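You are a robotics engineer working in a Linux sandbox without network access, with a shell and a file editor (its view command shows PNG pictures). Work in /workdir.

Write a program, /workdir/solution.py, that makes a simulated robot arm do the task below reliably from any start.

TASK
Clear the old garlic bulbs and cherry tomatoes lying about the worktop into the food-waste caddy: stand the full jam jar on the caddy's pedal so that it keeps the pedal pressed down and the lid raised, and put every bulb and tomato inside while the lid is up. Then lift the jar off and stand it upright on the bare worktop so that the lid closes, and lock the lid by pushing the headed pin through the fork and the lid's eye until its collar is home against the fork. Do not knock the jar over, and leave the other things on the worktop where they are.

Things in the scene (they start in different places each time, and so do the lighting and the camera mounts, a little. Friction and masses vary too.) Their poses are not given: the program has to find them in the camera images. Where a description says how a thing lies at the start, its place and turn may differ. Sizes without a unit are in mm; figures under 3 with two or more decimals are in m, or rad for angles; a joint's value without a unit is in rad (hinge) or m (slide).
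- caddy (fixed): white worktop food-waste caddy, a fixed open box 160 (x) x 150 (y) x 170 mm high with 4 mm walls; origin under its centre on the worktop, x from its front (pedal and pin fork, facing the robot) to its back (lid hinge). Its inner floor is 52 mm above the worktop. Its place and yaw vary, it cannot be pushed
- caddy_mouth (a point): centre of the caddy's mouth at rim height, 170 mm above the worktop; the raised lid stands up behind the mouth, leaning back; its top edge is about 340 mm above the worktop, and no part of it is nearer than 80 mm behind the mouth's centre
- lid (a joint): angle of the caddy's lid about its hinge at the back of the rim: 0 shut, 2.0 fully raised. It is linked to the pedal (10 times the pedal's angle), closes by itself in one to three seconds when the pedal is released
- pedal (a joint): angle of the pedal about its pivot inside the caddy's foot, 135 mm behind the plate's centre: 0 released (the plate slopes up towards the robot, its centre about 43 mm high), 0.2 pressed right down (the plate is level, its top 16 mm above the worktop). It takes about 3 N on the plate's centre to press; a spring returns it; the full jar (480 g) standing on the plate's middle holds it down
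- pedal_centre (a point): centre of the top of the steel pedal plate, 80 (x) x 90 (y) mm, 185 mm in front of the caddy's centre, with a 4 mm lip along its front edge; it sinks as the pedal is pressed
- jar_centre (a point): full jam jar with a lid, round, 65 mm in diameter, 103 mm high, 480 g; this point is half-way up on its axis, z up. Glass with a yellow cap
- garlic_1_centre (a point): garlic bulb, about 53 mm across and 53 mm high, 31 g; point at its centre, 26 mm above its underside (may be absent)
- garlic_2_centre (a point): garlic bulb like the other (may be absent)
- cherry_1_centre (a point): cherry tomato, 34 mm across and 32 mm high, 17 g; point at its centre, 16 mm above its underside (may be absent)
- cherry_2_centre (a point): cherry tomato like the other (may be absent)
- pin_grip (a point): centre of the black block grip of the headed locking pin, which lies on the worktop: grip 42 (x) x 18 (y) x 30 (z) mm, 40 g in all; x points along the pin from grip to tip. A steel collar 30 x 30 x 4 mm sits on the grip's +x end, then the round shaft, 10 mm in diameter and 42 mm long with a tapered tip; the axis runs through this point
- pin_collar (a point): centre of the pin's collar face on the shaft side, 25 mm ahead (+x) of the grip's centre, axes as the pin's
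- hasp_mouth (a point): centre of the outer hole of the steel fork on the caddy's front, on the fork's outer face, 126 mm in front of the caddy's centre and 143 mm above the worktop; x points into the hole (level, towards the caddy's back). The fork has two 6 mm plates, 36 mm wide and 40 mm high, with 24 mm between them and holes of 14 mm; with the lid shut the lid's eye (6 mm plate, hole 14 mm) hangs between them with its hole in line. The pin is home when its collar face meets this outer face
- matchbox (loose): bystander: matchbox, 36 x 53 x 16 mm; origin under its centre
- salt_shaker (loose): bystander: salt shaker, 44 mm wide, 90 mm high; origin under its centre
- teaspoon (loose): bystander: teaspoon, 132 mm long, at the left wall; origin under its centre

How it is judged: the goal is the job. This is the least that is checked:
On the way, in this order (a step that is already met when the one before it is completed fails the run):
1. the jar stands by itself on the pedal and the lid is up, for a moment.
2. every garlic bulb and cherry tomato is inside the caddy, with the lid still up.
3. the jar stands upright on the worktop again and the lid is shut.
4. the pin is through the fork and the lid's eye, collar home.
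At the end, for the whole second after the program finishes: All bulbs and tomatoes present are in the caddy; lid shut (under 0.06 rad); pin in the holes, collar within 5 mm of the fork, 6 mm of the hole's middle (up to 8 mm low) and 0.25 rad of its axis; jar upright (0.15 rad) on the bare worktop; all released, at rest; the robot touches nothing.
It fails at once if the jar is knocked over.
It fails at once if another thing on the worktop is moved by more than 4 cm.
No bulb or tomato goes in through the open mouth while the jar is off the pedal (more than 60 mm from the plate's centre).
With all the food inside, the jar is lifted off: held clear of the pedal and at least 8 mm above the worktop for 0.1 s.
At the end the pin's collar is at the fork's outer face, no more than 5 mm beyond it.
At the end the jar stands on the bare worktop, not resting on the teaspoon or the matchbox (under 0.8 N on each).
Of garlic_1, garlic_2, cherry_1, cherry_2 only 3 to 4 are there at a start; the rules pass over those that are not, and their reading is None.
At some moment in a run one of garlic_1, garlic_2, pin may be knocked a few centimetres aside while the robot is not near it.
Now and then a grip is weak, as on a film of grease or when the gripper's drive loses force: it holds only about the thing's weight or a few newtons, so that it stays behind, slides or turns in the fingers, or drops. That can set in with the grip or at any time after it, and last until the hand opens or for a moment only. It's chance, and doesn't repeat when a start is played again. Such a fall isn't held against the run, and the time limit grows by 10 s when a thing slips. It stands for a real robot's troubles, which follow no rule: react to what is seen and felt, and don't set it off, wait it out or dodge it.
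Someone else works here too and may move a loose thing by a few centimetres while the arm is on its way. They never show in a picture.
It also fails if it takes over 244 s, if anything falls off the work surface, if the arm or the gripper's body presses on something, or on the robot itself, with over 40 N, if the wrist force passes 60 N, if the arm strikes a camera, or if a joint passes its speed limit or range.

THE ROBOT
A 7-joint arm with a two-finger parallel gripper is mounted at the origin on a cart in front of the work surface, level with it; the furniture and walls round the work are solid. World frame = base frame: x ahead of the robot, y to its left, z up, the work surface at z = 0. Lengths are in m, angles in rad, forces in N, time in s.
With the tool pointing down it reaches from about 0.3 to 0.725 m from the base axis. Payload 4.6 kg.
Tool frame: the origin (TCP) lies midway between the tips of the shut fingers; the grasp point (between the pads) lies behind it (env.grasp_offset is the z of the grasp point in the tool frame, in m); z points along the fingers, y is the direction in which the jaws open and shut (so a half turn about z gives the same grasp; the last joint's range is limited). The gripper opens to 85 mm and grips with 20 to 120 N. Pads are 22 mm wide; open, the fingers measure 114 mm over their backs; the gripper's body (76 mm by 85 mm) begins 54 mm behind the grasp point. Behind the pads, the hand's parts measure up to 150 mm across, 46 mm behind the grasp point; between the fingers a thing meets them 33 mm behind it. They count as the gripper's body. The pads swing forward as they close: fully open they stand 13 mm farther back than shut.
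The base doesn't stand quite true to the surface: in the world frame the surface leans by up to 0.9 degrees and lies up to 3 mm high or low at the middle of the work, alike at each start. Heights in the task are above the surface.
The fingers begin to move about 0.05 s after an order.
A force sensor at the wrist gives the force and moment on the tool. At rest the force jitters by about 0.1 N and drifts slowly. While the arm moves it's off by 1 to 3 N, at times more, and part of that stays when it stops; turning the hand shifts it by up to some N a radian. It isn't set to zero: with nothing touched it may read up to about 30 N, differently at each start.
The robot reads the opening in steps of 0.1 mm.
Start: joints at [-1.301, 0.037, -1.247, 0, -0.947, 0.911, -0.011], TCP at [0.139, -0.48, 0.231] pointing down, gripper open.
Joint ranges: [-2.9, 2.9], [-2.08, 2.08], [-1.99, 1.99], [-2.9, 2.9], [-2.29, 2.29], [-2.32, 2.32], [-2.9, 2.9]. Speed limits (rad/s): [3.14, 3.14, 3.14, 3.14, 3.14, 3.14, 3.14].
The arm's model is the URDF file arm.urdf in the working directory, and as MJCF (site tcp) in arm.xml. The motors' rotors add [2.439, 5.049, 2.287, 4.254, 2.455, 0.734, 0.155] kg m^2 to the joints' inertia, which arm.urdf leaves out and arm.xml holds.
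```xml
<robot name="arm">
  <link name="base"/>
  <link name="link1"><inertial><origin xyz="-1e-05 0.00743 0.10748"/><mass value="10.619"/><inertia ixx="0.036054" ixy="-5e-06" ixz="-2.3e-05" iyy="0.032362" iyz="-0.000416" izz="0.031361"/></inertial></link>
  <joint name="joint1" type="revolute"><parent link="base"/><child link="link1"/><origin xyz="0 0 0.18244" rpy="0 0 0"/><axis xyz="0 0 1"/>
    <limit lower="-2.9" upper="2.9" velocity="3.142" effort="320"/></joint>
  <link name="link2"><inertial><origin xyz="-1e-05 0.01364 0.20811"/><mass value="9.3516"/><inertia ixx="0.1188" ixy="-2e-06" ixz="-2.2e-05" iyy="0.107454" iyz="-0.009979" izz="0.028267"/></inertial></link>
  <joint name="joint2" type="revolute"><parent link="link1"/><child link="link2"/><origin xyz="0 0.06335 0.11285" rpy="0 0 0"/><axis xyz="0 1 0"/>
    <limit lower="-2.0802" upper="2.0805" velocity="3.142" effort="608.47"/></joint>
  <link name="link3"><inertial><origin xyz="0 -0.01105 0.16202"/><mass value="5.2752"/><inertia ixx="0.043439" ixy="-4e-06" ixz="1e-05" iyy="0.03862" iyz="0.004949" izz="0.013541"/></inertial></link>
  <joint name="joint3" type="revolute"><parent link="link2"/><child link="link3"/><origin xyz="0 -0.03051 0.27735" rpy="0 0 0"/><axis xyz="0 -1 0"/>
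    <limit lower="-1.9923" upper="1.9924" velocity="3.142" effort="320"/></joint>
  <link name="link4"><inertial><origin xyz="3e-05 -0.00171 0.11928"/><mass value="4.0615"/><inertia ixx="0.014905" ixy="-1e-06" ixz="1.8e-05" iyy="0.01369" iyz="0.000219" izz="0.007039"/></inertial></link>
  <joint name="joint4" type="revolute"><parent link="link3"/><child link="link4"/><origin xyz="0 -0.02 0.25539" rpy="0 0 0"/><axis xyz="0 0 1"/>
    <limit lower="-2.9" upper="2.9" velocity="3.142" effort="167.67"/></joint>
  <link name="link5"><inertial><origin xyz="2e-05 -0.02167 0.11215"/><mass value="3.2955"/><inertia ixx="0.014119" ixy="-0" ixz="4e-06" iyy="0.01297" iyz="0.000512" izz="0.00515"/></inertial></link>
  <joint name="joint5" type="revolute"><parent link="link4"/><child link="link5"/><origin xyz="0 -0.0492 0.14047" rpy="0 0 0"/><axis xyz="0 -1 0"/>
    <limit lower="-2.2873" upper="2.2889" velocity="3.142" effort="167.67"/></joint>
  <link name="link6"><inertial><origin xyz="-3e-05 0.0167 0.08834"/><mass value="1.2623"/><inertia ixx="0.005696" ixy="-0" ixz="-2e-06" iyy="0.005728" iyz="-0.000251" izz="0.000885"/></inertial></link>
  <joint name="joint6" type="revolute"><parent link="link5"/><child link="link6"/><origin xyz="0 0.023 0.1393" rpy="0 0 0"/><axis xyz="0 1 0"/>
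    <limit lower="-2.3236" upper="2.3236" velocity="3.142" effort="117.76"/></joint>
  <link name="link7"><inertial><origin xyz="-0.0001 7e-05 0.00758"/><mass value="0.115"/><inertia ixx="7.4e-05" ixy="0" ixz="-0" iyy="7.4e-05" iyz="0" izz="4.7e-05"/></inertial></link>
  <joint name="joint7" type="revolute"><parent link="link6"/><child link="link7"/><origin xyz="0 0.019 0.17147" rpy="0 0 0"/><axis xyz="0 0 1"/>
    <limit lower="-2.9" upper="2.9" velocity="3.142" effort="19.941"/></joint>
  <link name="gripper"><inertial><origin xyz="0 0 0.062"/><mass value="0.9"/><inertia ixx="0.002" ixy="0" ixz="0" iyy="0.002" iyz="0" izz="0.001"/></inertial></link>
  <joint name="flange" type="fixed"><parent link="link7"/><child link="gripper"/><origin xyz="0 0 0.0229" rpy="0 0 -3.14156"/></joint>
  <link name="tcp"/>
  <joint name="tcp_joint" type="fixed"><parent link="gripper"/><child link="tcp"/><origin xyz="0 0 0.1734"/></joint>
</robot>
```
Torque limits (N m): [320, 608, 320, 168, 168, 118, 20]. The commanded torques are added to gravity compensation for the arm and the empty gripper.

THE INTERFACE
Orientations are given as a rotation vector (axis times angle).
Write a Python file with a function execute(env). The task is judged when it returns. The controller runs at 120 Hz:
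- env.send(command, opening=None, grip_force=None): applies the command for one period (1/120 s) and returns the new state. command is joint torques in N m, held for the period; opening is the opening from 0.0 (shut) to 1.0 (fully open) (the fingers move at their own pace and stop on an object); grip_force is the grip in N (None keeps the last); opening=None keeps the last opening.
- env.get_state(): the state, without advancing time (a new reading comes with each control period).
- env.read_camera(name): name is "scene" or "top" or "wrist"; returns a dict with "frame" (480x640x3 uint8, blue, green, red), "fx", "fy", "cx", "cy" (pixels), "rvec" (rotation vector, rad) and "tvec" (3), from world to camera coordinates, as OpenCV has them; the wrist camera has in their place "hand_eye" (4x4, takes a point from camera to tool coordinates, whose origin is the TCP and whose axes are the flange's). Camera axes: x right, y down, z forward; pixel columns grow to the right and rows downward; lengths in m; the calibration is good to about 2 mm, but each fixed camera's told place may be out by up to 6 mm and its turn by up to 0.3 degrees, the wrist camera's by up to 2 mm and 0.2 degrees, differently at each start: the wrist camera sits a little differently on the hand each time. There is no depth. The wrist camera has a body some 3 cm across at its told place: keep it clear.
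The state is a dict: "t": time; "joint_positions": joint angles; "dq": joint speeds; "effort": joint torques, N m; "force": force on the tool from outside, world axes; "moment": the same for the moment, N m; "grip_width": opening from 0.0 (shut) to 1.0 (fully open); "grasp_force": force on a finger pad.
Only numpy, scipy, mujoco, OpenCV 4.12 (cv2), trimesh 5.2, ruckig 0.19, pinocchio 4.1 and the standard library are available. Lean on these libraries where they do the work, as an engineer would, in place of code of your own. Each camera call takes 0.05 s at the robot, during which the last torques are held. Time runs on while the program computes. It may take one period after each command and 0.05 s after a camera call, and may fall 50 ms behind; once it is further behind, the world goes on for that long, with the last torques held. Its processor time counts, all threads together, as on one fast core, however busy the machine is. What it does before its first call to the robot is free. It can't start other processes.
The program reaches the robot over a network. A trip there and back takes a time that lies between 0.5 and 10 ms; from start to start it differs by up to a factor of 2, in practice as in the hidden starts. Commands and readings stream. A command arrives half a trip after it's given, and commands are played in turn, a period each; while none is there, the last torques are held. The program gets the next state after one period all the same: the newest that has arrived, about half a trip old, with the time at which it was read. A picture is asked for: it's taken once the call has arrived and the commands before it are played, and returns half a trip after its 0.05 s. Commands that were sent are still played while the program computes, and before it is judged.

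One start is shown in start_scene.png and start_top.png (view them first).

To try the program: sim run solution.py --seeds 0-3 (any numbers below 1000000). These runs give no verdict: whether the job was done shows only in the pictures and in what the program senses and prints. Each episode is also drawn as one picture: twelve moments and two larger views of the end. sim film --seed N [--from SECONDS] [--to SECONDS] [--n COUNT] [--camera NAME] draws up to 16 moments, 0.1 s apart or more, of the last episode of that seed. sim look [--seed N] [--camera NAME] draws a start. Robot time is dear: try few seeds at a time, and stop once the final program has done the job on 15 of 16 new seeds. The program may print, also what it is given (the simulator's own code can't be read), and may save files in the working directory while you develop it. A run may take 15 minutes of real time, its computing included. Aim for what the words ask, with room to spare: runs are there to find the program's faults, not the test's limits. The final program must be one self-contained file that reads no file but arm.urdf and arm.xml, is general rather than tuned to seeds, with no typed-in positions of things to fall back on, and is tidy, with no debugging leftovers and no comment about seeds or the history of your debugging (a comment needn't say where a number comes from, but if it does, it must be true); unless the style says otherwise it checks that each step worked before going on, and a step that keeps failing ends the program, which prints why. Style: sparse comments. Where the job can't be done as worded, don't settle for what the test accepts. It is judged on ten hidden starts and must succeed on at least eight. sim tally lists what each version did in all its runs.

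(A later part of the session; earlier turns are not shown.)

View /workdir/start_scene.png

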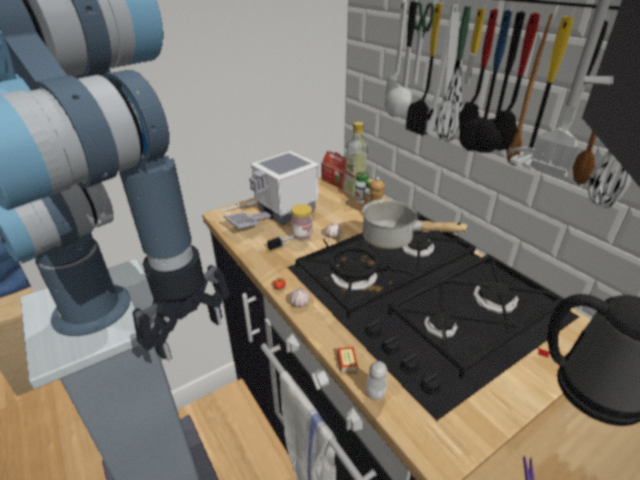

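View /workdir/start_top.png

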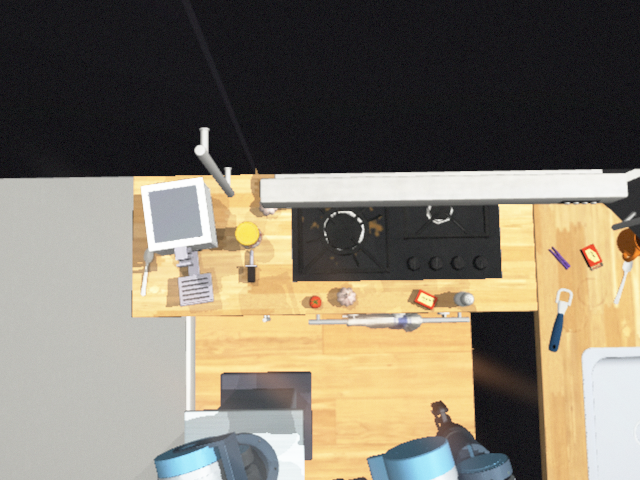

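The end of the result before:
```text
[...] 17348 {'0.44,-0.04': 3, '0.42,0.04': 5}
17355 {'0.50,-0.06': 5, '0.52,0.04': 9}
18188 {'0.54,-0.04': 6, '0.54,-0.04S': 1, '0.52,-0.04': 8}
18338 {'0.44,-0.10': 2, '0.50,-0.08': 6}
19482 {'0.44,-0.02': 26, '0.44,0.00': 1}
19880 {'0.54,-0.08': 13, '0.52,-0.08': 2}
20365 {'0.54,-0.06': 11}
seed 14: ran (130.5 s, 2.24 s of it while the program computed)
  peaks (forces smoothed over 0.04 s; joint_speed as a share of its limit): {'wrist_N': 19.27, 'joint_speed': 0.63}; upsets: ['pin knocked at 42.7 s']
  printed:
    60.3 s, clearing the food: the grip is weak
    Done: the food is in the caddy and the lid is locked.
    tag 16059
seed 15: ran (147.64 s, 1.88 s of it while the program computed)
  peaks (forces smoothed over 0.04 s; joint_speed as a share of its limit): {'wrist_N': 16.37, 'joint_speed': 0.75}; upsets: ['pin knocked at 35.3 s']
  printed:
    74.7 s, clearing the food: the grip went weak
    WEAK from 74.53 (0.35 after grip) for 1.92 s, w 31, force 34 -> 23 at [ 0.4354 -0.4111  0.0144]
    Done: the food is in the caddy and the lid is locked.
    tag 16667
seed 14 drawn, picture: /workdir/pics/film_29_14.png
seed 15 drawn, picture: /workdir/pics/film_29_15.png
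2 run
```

```bash
cd /workdir && wc -l solution.py && sim tally | tail -40 && cat solution.py | sed -n 1,420p
```

```bash
cd /workdir && sed -n 420,900p solution.py
```

```bash
cd /workdir && sed -n 900,1400p solution.py
```

```text
1313 solution.py
version 1, p0.py: 1 runs, on seeds 1; peak wrist force 0 N, highest fall 0 mm
version 2, p1.py: 1 runs, on seeds 2; peak wrist force 1 N, highest fall 0 mm
version 3, p2.py: 1 runs, on seeds 2; peak wrist force 7 N, highest fall 0 mm
version 4, p2.py: 3 runs, on seeds 1,5-6; peak wrist force 1 N, highest fall 0 mm
version 5, dev.py: 1 runs, on seeds 2; peak wrist force 16 N, highest fall 81 mm
version 6, dev.py: 4 runs, on seeds 1-4; peak wrist force 22 N, highest fall 89 mm
version 7, dev.py: 4 runs, on seeds 1,4-6; peak wrist force 19 N, highest fall 81 mm
version 8, dev_drop.py: 3 runs, on seeds 7-9; peak wrist force 66 N, highest fall 717 mm
version 9, dev.py: 6 runs, on seeds 8-13; peak wrist force 22 N, highest fall 83 mm
version 10, dev.py: 2 runs, on seeds 9,13; peak wrist force 24 N, highest fall 88 mm
version 11, dev_lean.py: 1 runs, on seeds 14; peak wrist force 20 N, highest fall 88 mm
version 12, dev.py: 2 runs, on seeds 14-15; peak wrist force 19 N, highest fall 80 mm
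The program as it stands hasn't run.
"""Clear garlic and tomatoes into the pedal caddy, shut its lid and lock it with the pin.

All geometry is in the worktop frame: the base frame levelled to the work surface.
A hand pose is (x, y, z, yaw, lean_x, lean_y); the lean is where the fingers point.
"""
import itertools
from dataclasses import dataclass

import cv2
import mujoco
import numpy as np
import ruckig
from scipy.ndimage import map_coordinates
from scipy.optimize import least_squares
from scipy.spatial.transform import Rotation

DT = 1 / 120
COULOMB = np.array([3.1, 4.7, 4.2, 1.9, 1.9, 1.44, 0.22])
VISCOUS = np.array([3.0, 3.4, 2.0, 1.2, 1.1, 0.78, 0.10])
STROKE = 0.085
PAD_HALF = 0.011
TRAVEL_Z = 0.22
HOVER = 0.07
POSE_SCALE = np.array([1, 1, 1, 4.5, 2.5, 2.5])
COLLISION = -1.0

# The work surface in the base frame, measured by touch.
SURFACE_TURN = (-0.00284, -0.01056, 0.0)
SURFACE_ORIGIN = (0.0, 0.0, -0.00545)

# Fixed furniture. Prisms are (x, y, yaw, half x, half y, corner radius, top).
FRONT_X, BACK_X, WALL_Y, RIGHT_Y = 0.402, 0.84, 0.303, -0.72
HOB_X, HOB_Y = 0.491, -0.131
FURNITURE = [
    (0.5, WALL_Y + 0.1, 0, 1.0, 0.1, 0, 2.0),                  # left wall
    (BACK_X + 0.11, 0, 0, 0.1, 1.0, 0, 0.3),                   # bottles at the back
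    (HOB_X + 0.25, HOB_Y - 0.29, 0, 0.25, 0.29, 0, 0.008),     # hob
    (HOB_X + 0.25, HOB_Y - 0.29, 0, 0.238, 0.283, 0, 0.042),   # its grates
    (0.80, -0.25, 0, 0.09, 0.09, 0.09, 0.14),                  # saucepan
]
SWEEP = [(0.40, -0.34, TRAVEL_Z, -0.15, 0.22, -0.15),
         (0.41, -0.07, TRAVEL_Z, 0, 0.28, -0.04),
         (0.55, -0.08, TRAVEL_Z, 0, 0.3, -0.04)]
WIDE_SWEEP = [(0.43, 0.17, TRAVEL_Z, 0.1, 0.25, 0.08),
              (0.52, -0.33, TRAVEL_Z, -0.5, 0.33, -0.2)]
CADDY_VIEW = (0.55, 0.13, 0.26, 0, 0.52, 0.1)

# Caddy, in its own frame.
PANEL_HALF, PANEL_X, PANEL_Z = (0.0655, 0.0605), 0.002, 0.179
LID_HALF = (0.082, 0.077)
CADDY_FLOOR_Z = 0.052
HASP = np.array([-0.126, 0, 0.143])
JAR_SEAT = np.array([-0.180, 0, 0.016])
CADDY_BODY = (0, 0, 0, 0.083, 0.078, 0, 0.18)
CADDY_FORK = (-0.103, 0, 0, 0.023, 0.018, 0, 0.178)
CADDY_PEDAL = [(-0.185, 0, 0, 0.04, 0.045, 0, 0.055), (-0.11, 0, 0, 0.04, 0.015, 0, 0.035)]
LID_RAISED = [(0.13, 0, 0, 0.05, 0.078, 0, 0.38)]
LID_SWING = [(0.05, 0, 0, 0.135, 0.078, 0, 0.35), (-0.02, 0, 0, 0.1, 0.018, 0, 0.38)]

JAR_RADIUS, JAR_HEIGHT, CAP_RADIUS = 0.0325, 0.103, 0.031
JAR_GRIP_Z, JAR_CARRY_Z = 0.059, 0.066
FOOD_SIZE = {"garlic": (0.026, 0.026), "tomato": (0.017, 0.016)}   # radius, height of centre
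FEWEST_PIECES = 3
PIN_AXIS_Z, PIN_COLLAR_X, PIN_TIP_X, PIN_END_X = 0.015, 0.025, 0.067, -0.021
PIN_BITE = 0.008

UP = np.array([0, 0, 1.0, 0, 0, 0])


class Setback(Exception):
    """A step went wrong and may be tried again."""


class GiveUp(Exception):
    """The job cannot go on."""


def turn(vector):
    return cv2.Rodrigues(np.array(vector, float))[0]


def heading(yaw):
    return np.array([np.cos(yaw), np.sin(yaw)])


def hand_rotation(pose):
    c, s = heading(pose[3])
    return turn([pose[5], -pose[4], 0]) @ np.array([[c, s, 0], [s, -c, 0], [0, 0, -1]])


def hand_pose(point, yaw, pitch=0.0):
    return np.r_[point, yaw, pitch * heading(yaw)]


def pitch_of(pose):
    return pose[4:] @ heading(pose[3])


def backed_off(pose, distance):
    return pose - np.r_[hand_rotation(pose)[:, 2] * distance, 0, 0, 0]


def at_height(pose, z):
    return np.r_[pose[:2], z, pose[3:]]


def placed(frame, points):
    """Points of a thing standing at frame = (x, y, yaw), in the worktop frame."""
    return np.asarray(points) @ turn([0, 0, frame[2]]).T + [frame[0], frame[1], 0]


def box(xs, ys, zs):
    return np.array(list(itertools.product(xs, ys, zs)), float)


def rings(*levels):
    around = heading(np.linspace(0, 2 * np.pi, 32, endpoint=False)).T
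    return np.vstack([np.c_[around * radius, np.full(32, z)] for radius, z in levels])


def on_hob(point, margin=0.0):
    return (point[0] > HOB_X - margin) & (point[1] < HOB_Y + margin)


def jar_grasp(base, yaw, pitch=0.0):
    return backed_off(hand_pose(base + [0, 0, JAR_GRIP_Z + 0.019], yaw, pitch), -0.019)


def yaw_range(point):
    bearing = np.arctan2(point[1], point[0])
    return bearing - 2.7, bearing + 2.7


def wrist(pose):
    return backed_off(pose, 0.368)[:3]


def shoulder_to_wrist(pose):
    return np.linalg.norm(wrist(pose) - [0, 0, 0.295])


def wall_tuck(pose):
    """From 0 to 1: how far the elbow folds to keep the wrist's housing off the left wall."""
    near = np.clip((wrist(pose)[1] - WALL_Y + 0.2) / 0.13, 0, 1)
    return near * near * (3 - 2 * near)


def reachable(pose):
    low, high = yaw_range(pose)
    return (0.345 + 0.095 * wall_tuck(pose) < shoulder_to_wrist(pose) < 0.79
            and low <= pose[3] <= high and wrist(pose)[1] < WALL_Y - 0.063)


def overhead(pose):
    """The pose raised to travelling height, drawn in if that would overstretch the arm."""
    pose = at_height(pose, max(pose[2], TRAVEL_Z))
    while shoulder_to_wrist(pose) > 0.785:
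        pose[:2] *= 0.99
    return pose


class Arm:
    """Computed-torque control along straight, force-guarded hand moves."""

    def __init__(self, env):
        self.model = mujoco.MjModel.from_xml_path("arm.xml")
        self.model.opt.gravity[:] = 0
        level = Rotation.from_rotvec(SURFACE_TURN).inv()
        self.model.body_pos[1] = level.apply(self.model.body_pos[1] - SURFACE_ORIGIN)
        self.model.body_quat[1] = np.roll(level.as_quat(), 1)
        self.model.body_sameframe[1] = 0
        self.data = mujoco.MjData(self.model)
        self.env = env
        self.state = env.get_state()
        self.q = np.array(self.state["joint_positions"])
        self.dq = np.zeros(7)
        self.integral = np.zeros(7)
        self.posture = np.array([0, 0, 0.76, 0, -1, 0, 0])
        self.posture_value = self.posture @ self.q
        point, rotation = self.hand()
        self.pose = np.r_[point, np.arctan2(rotation[1, 0], rotation[0, 0]), rotation[:2, 2]]
        self.force = np.array(self.state["force"])
        self.opening, self.grip_force = 1.0, 25.0

    @property
    def width(self):
        return self.state["grip_width"] * STROKE

    def forward(self, q):
        self.data.qpos[:] = q
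        mujoco.mj_kinematics(self.model, self.data)
        return self.data.site_xpos[0].copy(), self.data.site_xmat[0].reshape(3, 3).copy()

    def hand(self):
        return self.forward(self.state["joint_positions"])

    def inverse(self, pose, q):
        wanted, posture = hand_rotation(pose), self.posture_value - 0.7 * wall_tuck(pose)
        jacobian = np.vstack([np.zeros((6, 7)), self.posture])
        for _ in range(3):
            point, rotation = self.forward(q)
            mujoco.mj_comPos(self.model, self.data)
            mujoco.mj_jacSite(self.model, self.data, jacobian[:3], jacobian[3:6], 0)
            twist = wanted @ rotation.T
            error = np.r_[pose[:3] - point, 0.5 * (twist - twist.T)[[2, 0, 1], [1, 2, 0]],
                          posture - self.posture @ q]
            q = q + np.linalg.solve(jacobian.T @ jacobian + 1e-6 * np.eye(7), jacobian.T @ error)
        return q

    def tick(self, pose):
        pose = np.array(pose)
        dq = (self.inverse(pose, self.q) - self.q) / DT
        dq /= max(1.0, np.abs(dq).max() / 2.4)
        ddq = np.clip((dq - self.dq) / DT, -10, 10)
        self.pose, self.q, self.dq = pose, self.q + dq * DT, dq
        lag = 1.5 * DT
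        error = self.q - dq * lag - self.state["joint_positions"]
        self.integral = np.clip(self.integral + 1200 * error * DT, -8, 8)
        wanted = ddq + 300 * error + 28 * (dq - ddq * lag - self.state["dq"]) + self.integral
        self.data.qpos[:], self.data.qvel[:] = self.q, dq
        mujoco.mj_forward(self.model, self.data)
        torque = np.zeros(7)
        mujoco.mj_mulM(self.model, self.data, torque, wanted)
        torque += self.data.qfrc_bias + VISCOUS * dq + 0.9 * COULOMB * np.tanh((dq + 3 * error) / 0.003)
        self.state = self.env.send(torque, opening=self.opening, grip_force=self.grip_force)
        self.force += 0.3 * (self.state["force"] - self.force)

    def hold(self, seconds):
        for _ in range(round(seconds / DT)):
            self.tick(self.pose)

    def rest(self, settle=0.25):
        """Settle, then leave the joints to their friction so that the program may compute."""
        self.hold(settle)
        self.state = self.env.send(np.zeros(7))

    def steady_force(self):
        self.hold(0.15)
        readings = []
        for _ in range(18):
            self.tick(self.pose)
            readings.append(self.state["force"])
        return np.mean(readings, axis=0)

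    def move(self, goal, speed=0.35, force=18.0, stop=None):
        """Go straight to goal. False if the force changed by `force`, or stop() held, on the way."""
        plan, path = ruckig.InputParameter(6), ruckig.Trajectory(6)
        plan.current_position, plan.target_position = self.pose, goal
        plan.max_velocity, plan.max_acceleration, plan.max_jerk = np.outer([speed, 0.8, 5.0], POSE_SCALE)
        plan.synchronization = ruckig.Synchronization.Phase
        ruckig.Ruckig(6).calculate(plan, path)
        start_force = self.force.copy()
        for t in np.arange(DT, path.duration + DT, DT):
            pose, velocity, _ = path.at_time(t)
            self.tick(pose)
            bumped = np.linalg.norm(self.force - start_force) > force
            if bumped or (stop and stop()):
                self.brake(np.array(velocity), 3.0 if bumped else 1.5)
                return False
        return True

    def brake(self, velocity, rate):
        steps = int(np.abs(velocity / POSE_SCALE).max() / (rate * DT))
        for left in range(steps, 0, -1):
            self.tick(self.pose + velocity * DT * left / (steps + 1))

    def unload(self, start_force, leave=2.0):
        """Yield to a contact until it pushes with no more than `leave`."""
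        velocity = np.zeros(3)
        for _ in range(90):
            push = self.force - start_force
            size = np.linalg.norm(push)
            if size <= leave:
                break
            velocity += 0.1 * (push / size * 0.005 - velocity)
            self.tick(self.pose + np.r_[velocity * DT, 0, 0, 0])

    def push(self, direction, distance, force=8.0, speed=0.02):
        """Advance until resisted by `force`, yielding sideways. True on resistance."""
        start_force, start = self.steady_force(), self.pose[:3].copy()
        velocity, resisted = np.zeros(3), 0
        for _ in range(round((distance / speed + 3) / DT)):
            felt = self.force - start_force
            against = -felt @ direction
            side = felt + against * direction
            side *= max(0.0, 1 - 1.0 / max(np.linalg.norm(side), 1e-6))
            forward = speed * np.clip(1 - against / force, 0, 1) + 0.001 * min(1.25 * force - against, 2)
            velocity += 0.08 * (direction * forward + np.clip(side * 0.0012, -0.012, 0.012) - velocity)
            self.tick(self.pose + np.r_[velocity * DT, 0, 0, 0])
            resisted = resisted + 1 if against > 0.8 * force else max(resisted - 1, 0)
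            if resisted > 40 or (self.pose[:3] - start) @ direction > distance:
                break
        return resisted > 40

    def fingers(self, width):
        """Drive the fingers gently to a width and wait until they stand still."""
        self.opening, self.grip_force = min(width / STROKE, 1.0), 25.0
        self.hold(0.1)
        for _ in range(15):
            before = self.width
            self.hold(0.1)
            if abs(self.width - before) < 0.0003:
                break

    def squeeze(self, force):
        for self.grip_force in np.linspace(self.grip_force, force, 20):
            self.tick(self.pose)
        self.hold(0.05)


class View:
    """A wrist picture with the hand pose it was taken from."""

    HAND_OUTLINE = np.array([(0, 345), (95, 345), (135, 303), (180, 303), (182, 365), (140, 425), (345, 425),
                             (385, 385), (380, 303), (430, 303), (470, 378), (640, 378), (640, 480), (0, 480)])

    def __init__(self, picture, hand, correction):
        self.frame, self.hand = picture["frame"], hand
        self.hand_eye = np.array(picture["hand_eye"])
        self.focal = np.array([picture["fx"], picture["fy"]])
        self.centre = np.array([picture["cx"], picture["cy"]])
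        self.correct(correction)
        smooth = cv2.GaussianBlur(self.frame, (3, 3), 0)
        blue, green, red = cv2.split(cv2.log(smooth.astype(np.float32) + 4))
        self.redness, self.yellowness = red - green, green - blue
        self.light = np.maximum(smooth[..., 1], smooth[..., 2]).astype(np.float32)
        self.red = (self.redness > 0.5) & (self.light > 35)
        self.open = np.zeros(self.frame.shape[:2], np.uint8)
        self.open[2:-2, 2:-2] = 1
        cv2.fillPoly(self.open, [self.HAND_OUTLINE], 0)

    def grey(self, level):
        return self.yellowness < np.clip(0.38 - 0.001 * self.light, 0.13, level)

    def typical(self, image, points):
        return np.median(map_coordinates(image, self.project(points).T[::-1], order=0))

    def cap(self, level):
        return (self.yellowness - self.redness > level) & (self.yellowness > level + 0.15) & (self.light > 35)

    def correct(self, correction):
        point, rotation = self.hand
        self.origin = point + rotation @ (self.hand_eye[:3, 3] + correction[:3])
        self.rotation = rotation @ self.hand_eye[:3, :3] @ turn(correction[3:])

    def project(self, points):
        local = (points - self.origin) @ self.rotation
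        return local[..., :2] / np.maximum(local[..., 2:], 0.01) * self.focal + self.centre

    def on_plane(self, pixel, z):
        ray = self.rotation @ np.r_[(pixel - self.centre) / self.focal, 1]
        return self.origin + ray * (z - self.origin[2]) / ray[2]

    def plan(self, image, frame, cell, shape, z):
        """The image as seen from straight above at height z; rows run along the frame's x."""
        corner = placed(frame, [0, 0, z]) - self.origin
        axes = turn([0, 0, frame[2]]) * cell
        camera = np.vstack([np.c_[np.diag(self.focal), self.centre], [0, 0, 1]])
        homography = camera @ self.rotation.T @ np.c_[axes[:, 1], axes[:, 0], corner]
        return cv2.warpPerspective(image.astype(np.float32), homography, shape[::-1],
                                   flags=cv2.INTER_LINEAR | cv2.WARP_INVERSE_MAP)

    def covered(self, solids, margin=3):
        """Mask of the pixels within the outline of any of these convex point sets."""
        mask = np.zeros_like(self.open)
        for points in solids:
            cv2.fillConvexPoly(mask, cv2.convexHull(self.project(points).clip(-9000, 9000).astype(np.int32)), 1)
        return cv2.dilate(mask, np.ones((2 * margin + 1,) * 2, np.uint8)) > 0

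    def shows(self, points, mask):
        u, v = self.project(points).T
        return map_coordinates(mask.astype(np.uint8), [v, u], order=0).mean()


def blobs(mask, least_area):
    contours, _ = cv2.findContours(mask.astype(np.uint8), cv2.RETR_EXTERNAL, cv2.CHAIN_APPROX_NONE)
    return [c[:, 0] for c in contours if cv2.contourArea(c) > least_area]


def fit_outline(view, contour, visible, shape, guess, least_directions=26):
    """Fit the convex outline of shape(parameters) to a contour. Returns them and the misfit in m."""
    directions = heading(np.linspace(0, 2 * np.pi, 36, endpoint=False))
    extremes = contour[(contour @ directions).argmax(axis=0)]
    inside = cv2.erode(visible.astype(np.uint8), np.ones((5, 5), np.uint8))
    usable = inside[extremes[:, 1], extremes[:, 0]] > 0
    if usable.sum() < least_directions:
        return np.array(guess), np.inf
    directions = directions[:, usable]
    extent = (contour @ directions).max(axis=0) + 0.4
    fit = least_squares(lambda p: (view.project(shape(p)) @ directions).max(axis=0) - extent,
                        guess, loss="soft_l1", x_scale="jac", max_nfev=15)
    depth = (shape(fit.x).mean(axis=0) - view.origin) @ view.rotation[:, 2]
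    return fit.x, np.abs(fit.fun).mean() * depth / view.focal[0]


def spot_caddy(view):
    """Rough (x, y, yaw) of the caddy, from the outlines of its lid and the lid's panel."""
    cell, size = 0.002, 220
    template = np.zeros((2, 91, 91), np.float32)
    for half, weight in ((PANEL_HALF, 1.0), (LID_HALF, 0.5)):
        x, y = np.round(np.array(half) / cell).astype(int)
        template[0, [45 - x, 45 + x], 45 - y:46 + y] = weight
        template[1, 45 - x:46 + x, [45 - y, 45 + y]] = weight
    shade = np.log(view.frame.astype(np.float32) + 8)
    middle = view.on_plane(np.array([320, 170]), PANEL_Z)
    best = (-np.inf, None)
    for yaw in np.arange(-0.5, 0.51, 0.04):
        frame = (*placed((*middle[:2], yaw), [-size * cell / 2, -size * cell / 2, 0])[:2], yaw)
        plan = cv2.GaussianBlur(view.plan(shade, frame, cell, (size, size), PANEL_Z), (0, 0), 1.0)
        seen = cv2.erode(view.plan(view.open, frame, cell, (size, size), PANEL_Z), np.ones((7, 7)))
        along, across = (np.minimum(cv2.transform(np.abs(cv2.Sobel(plan, -1, dx, 1 - dx)), np.ones((1, 3))), 2.0)
                         for dx in (0, 1))
        edges = (along - across) * seen
        score = cv2.filter2D(edges, -1, template[0] - template[1], borderType=cv2.BORDER_CONSTANT)
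        row, column = np.unravel_index(score.argmax(), score.shape)
        if score[row, column] > best[0]:
            best = score[row, column], np.r_[placed(frame, [row * cell - PANEL_X, column * cell, 0])[:2], yaw]
    return best[1]
```

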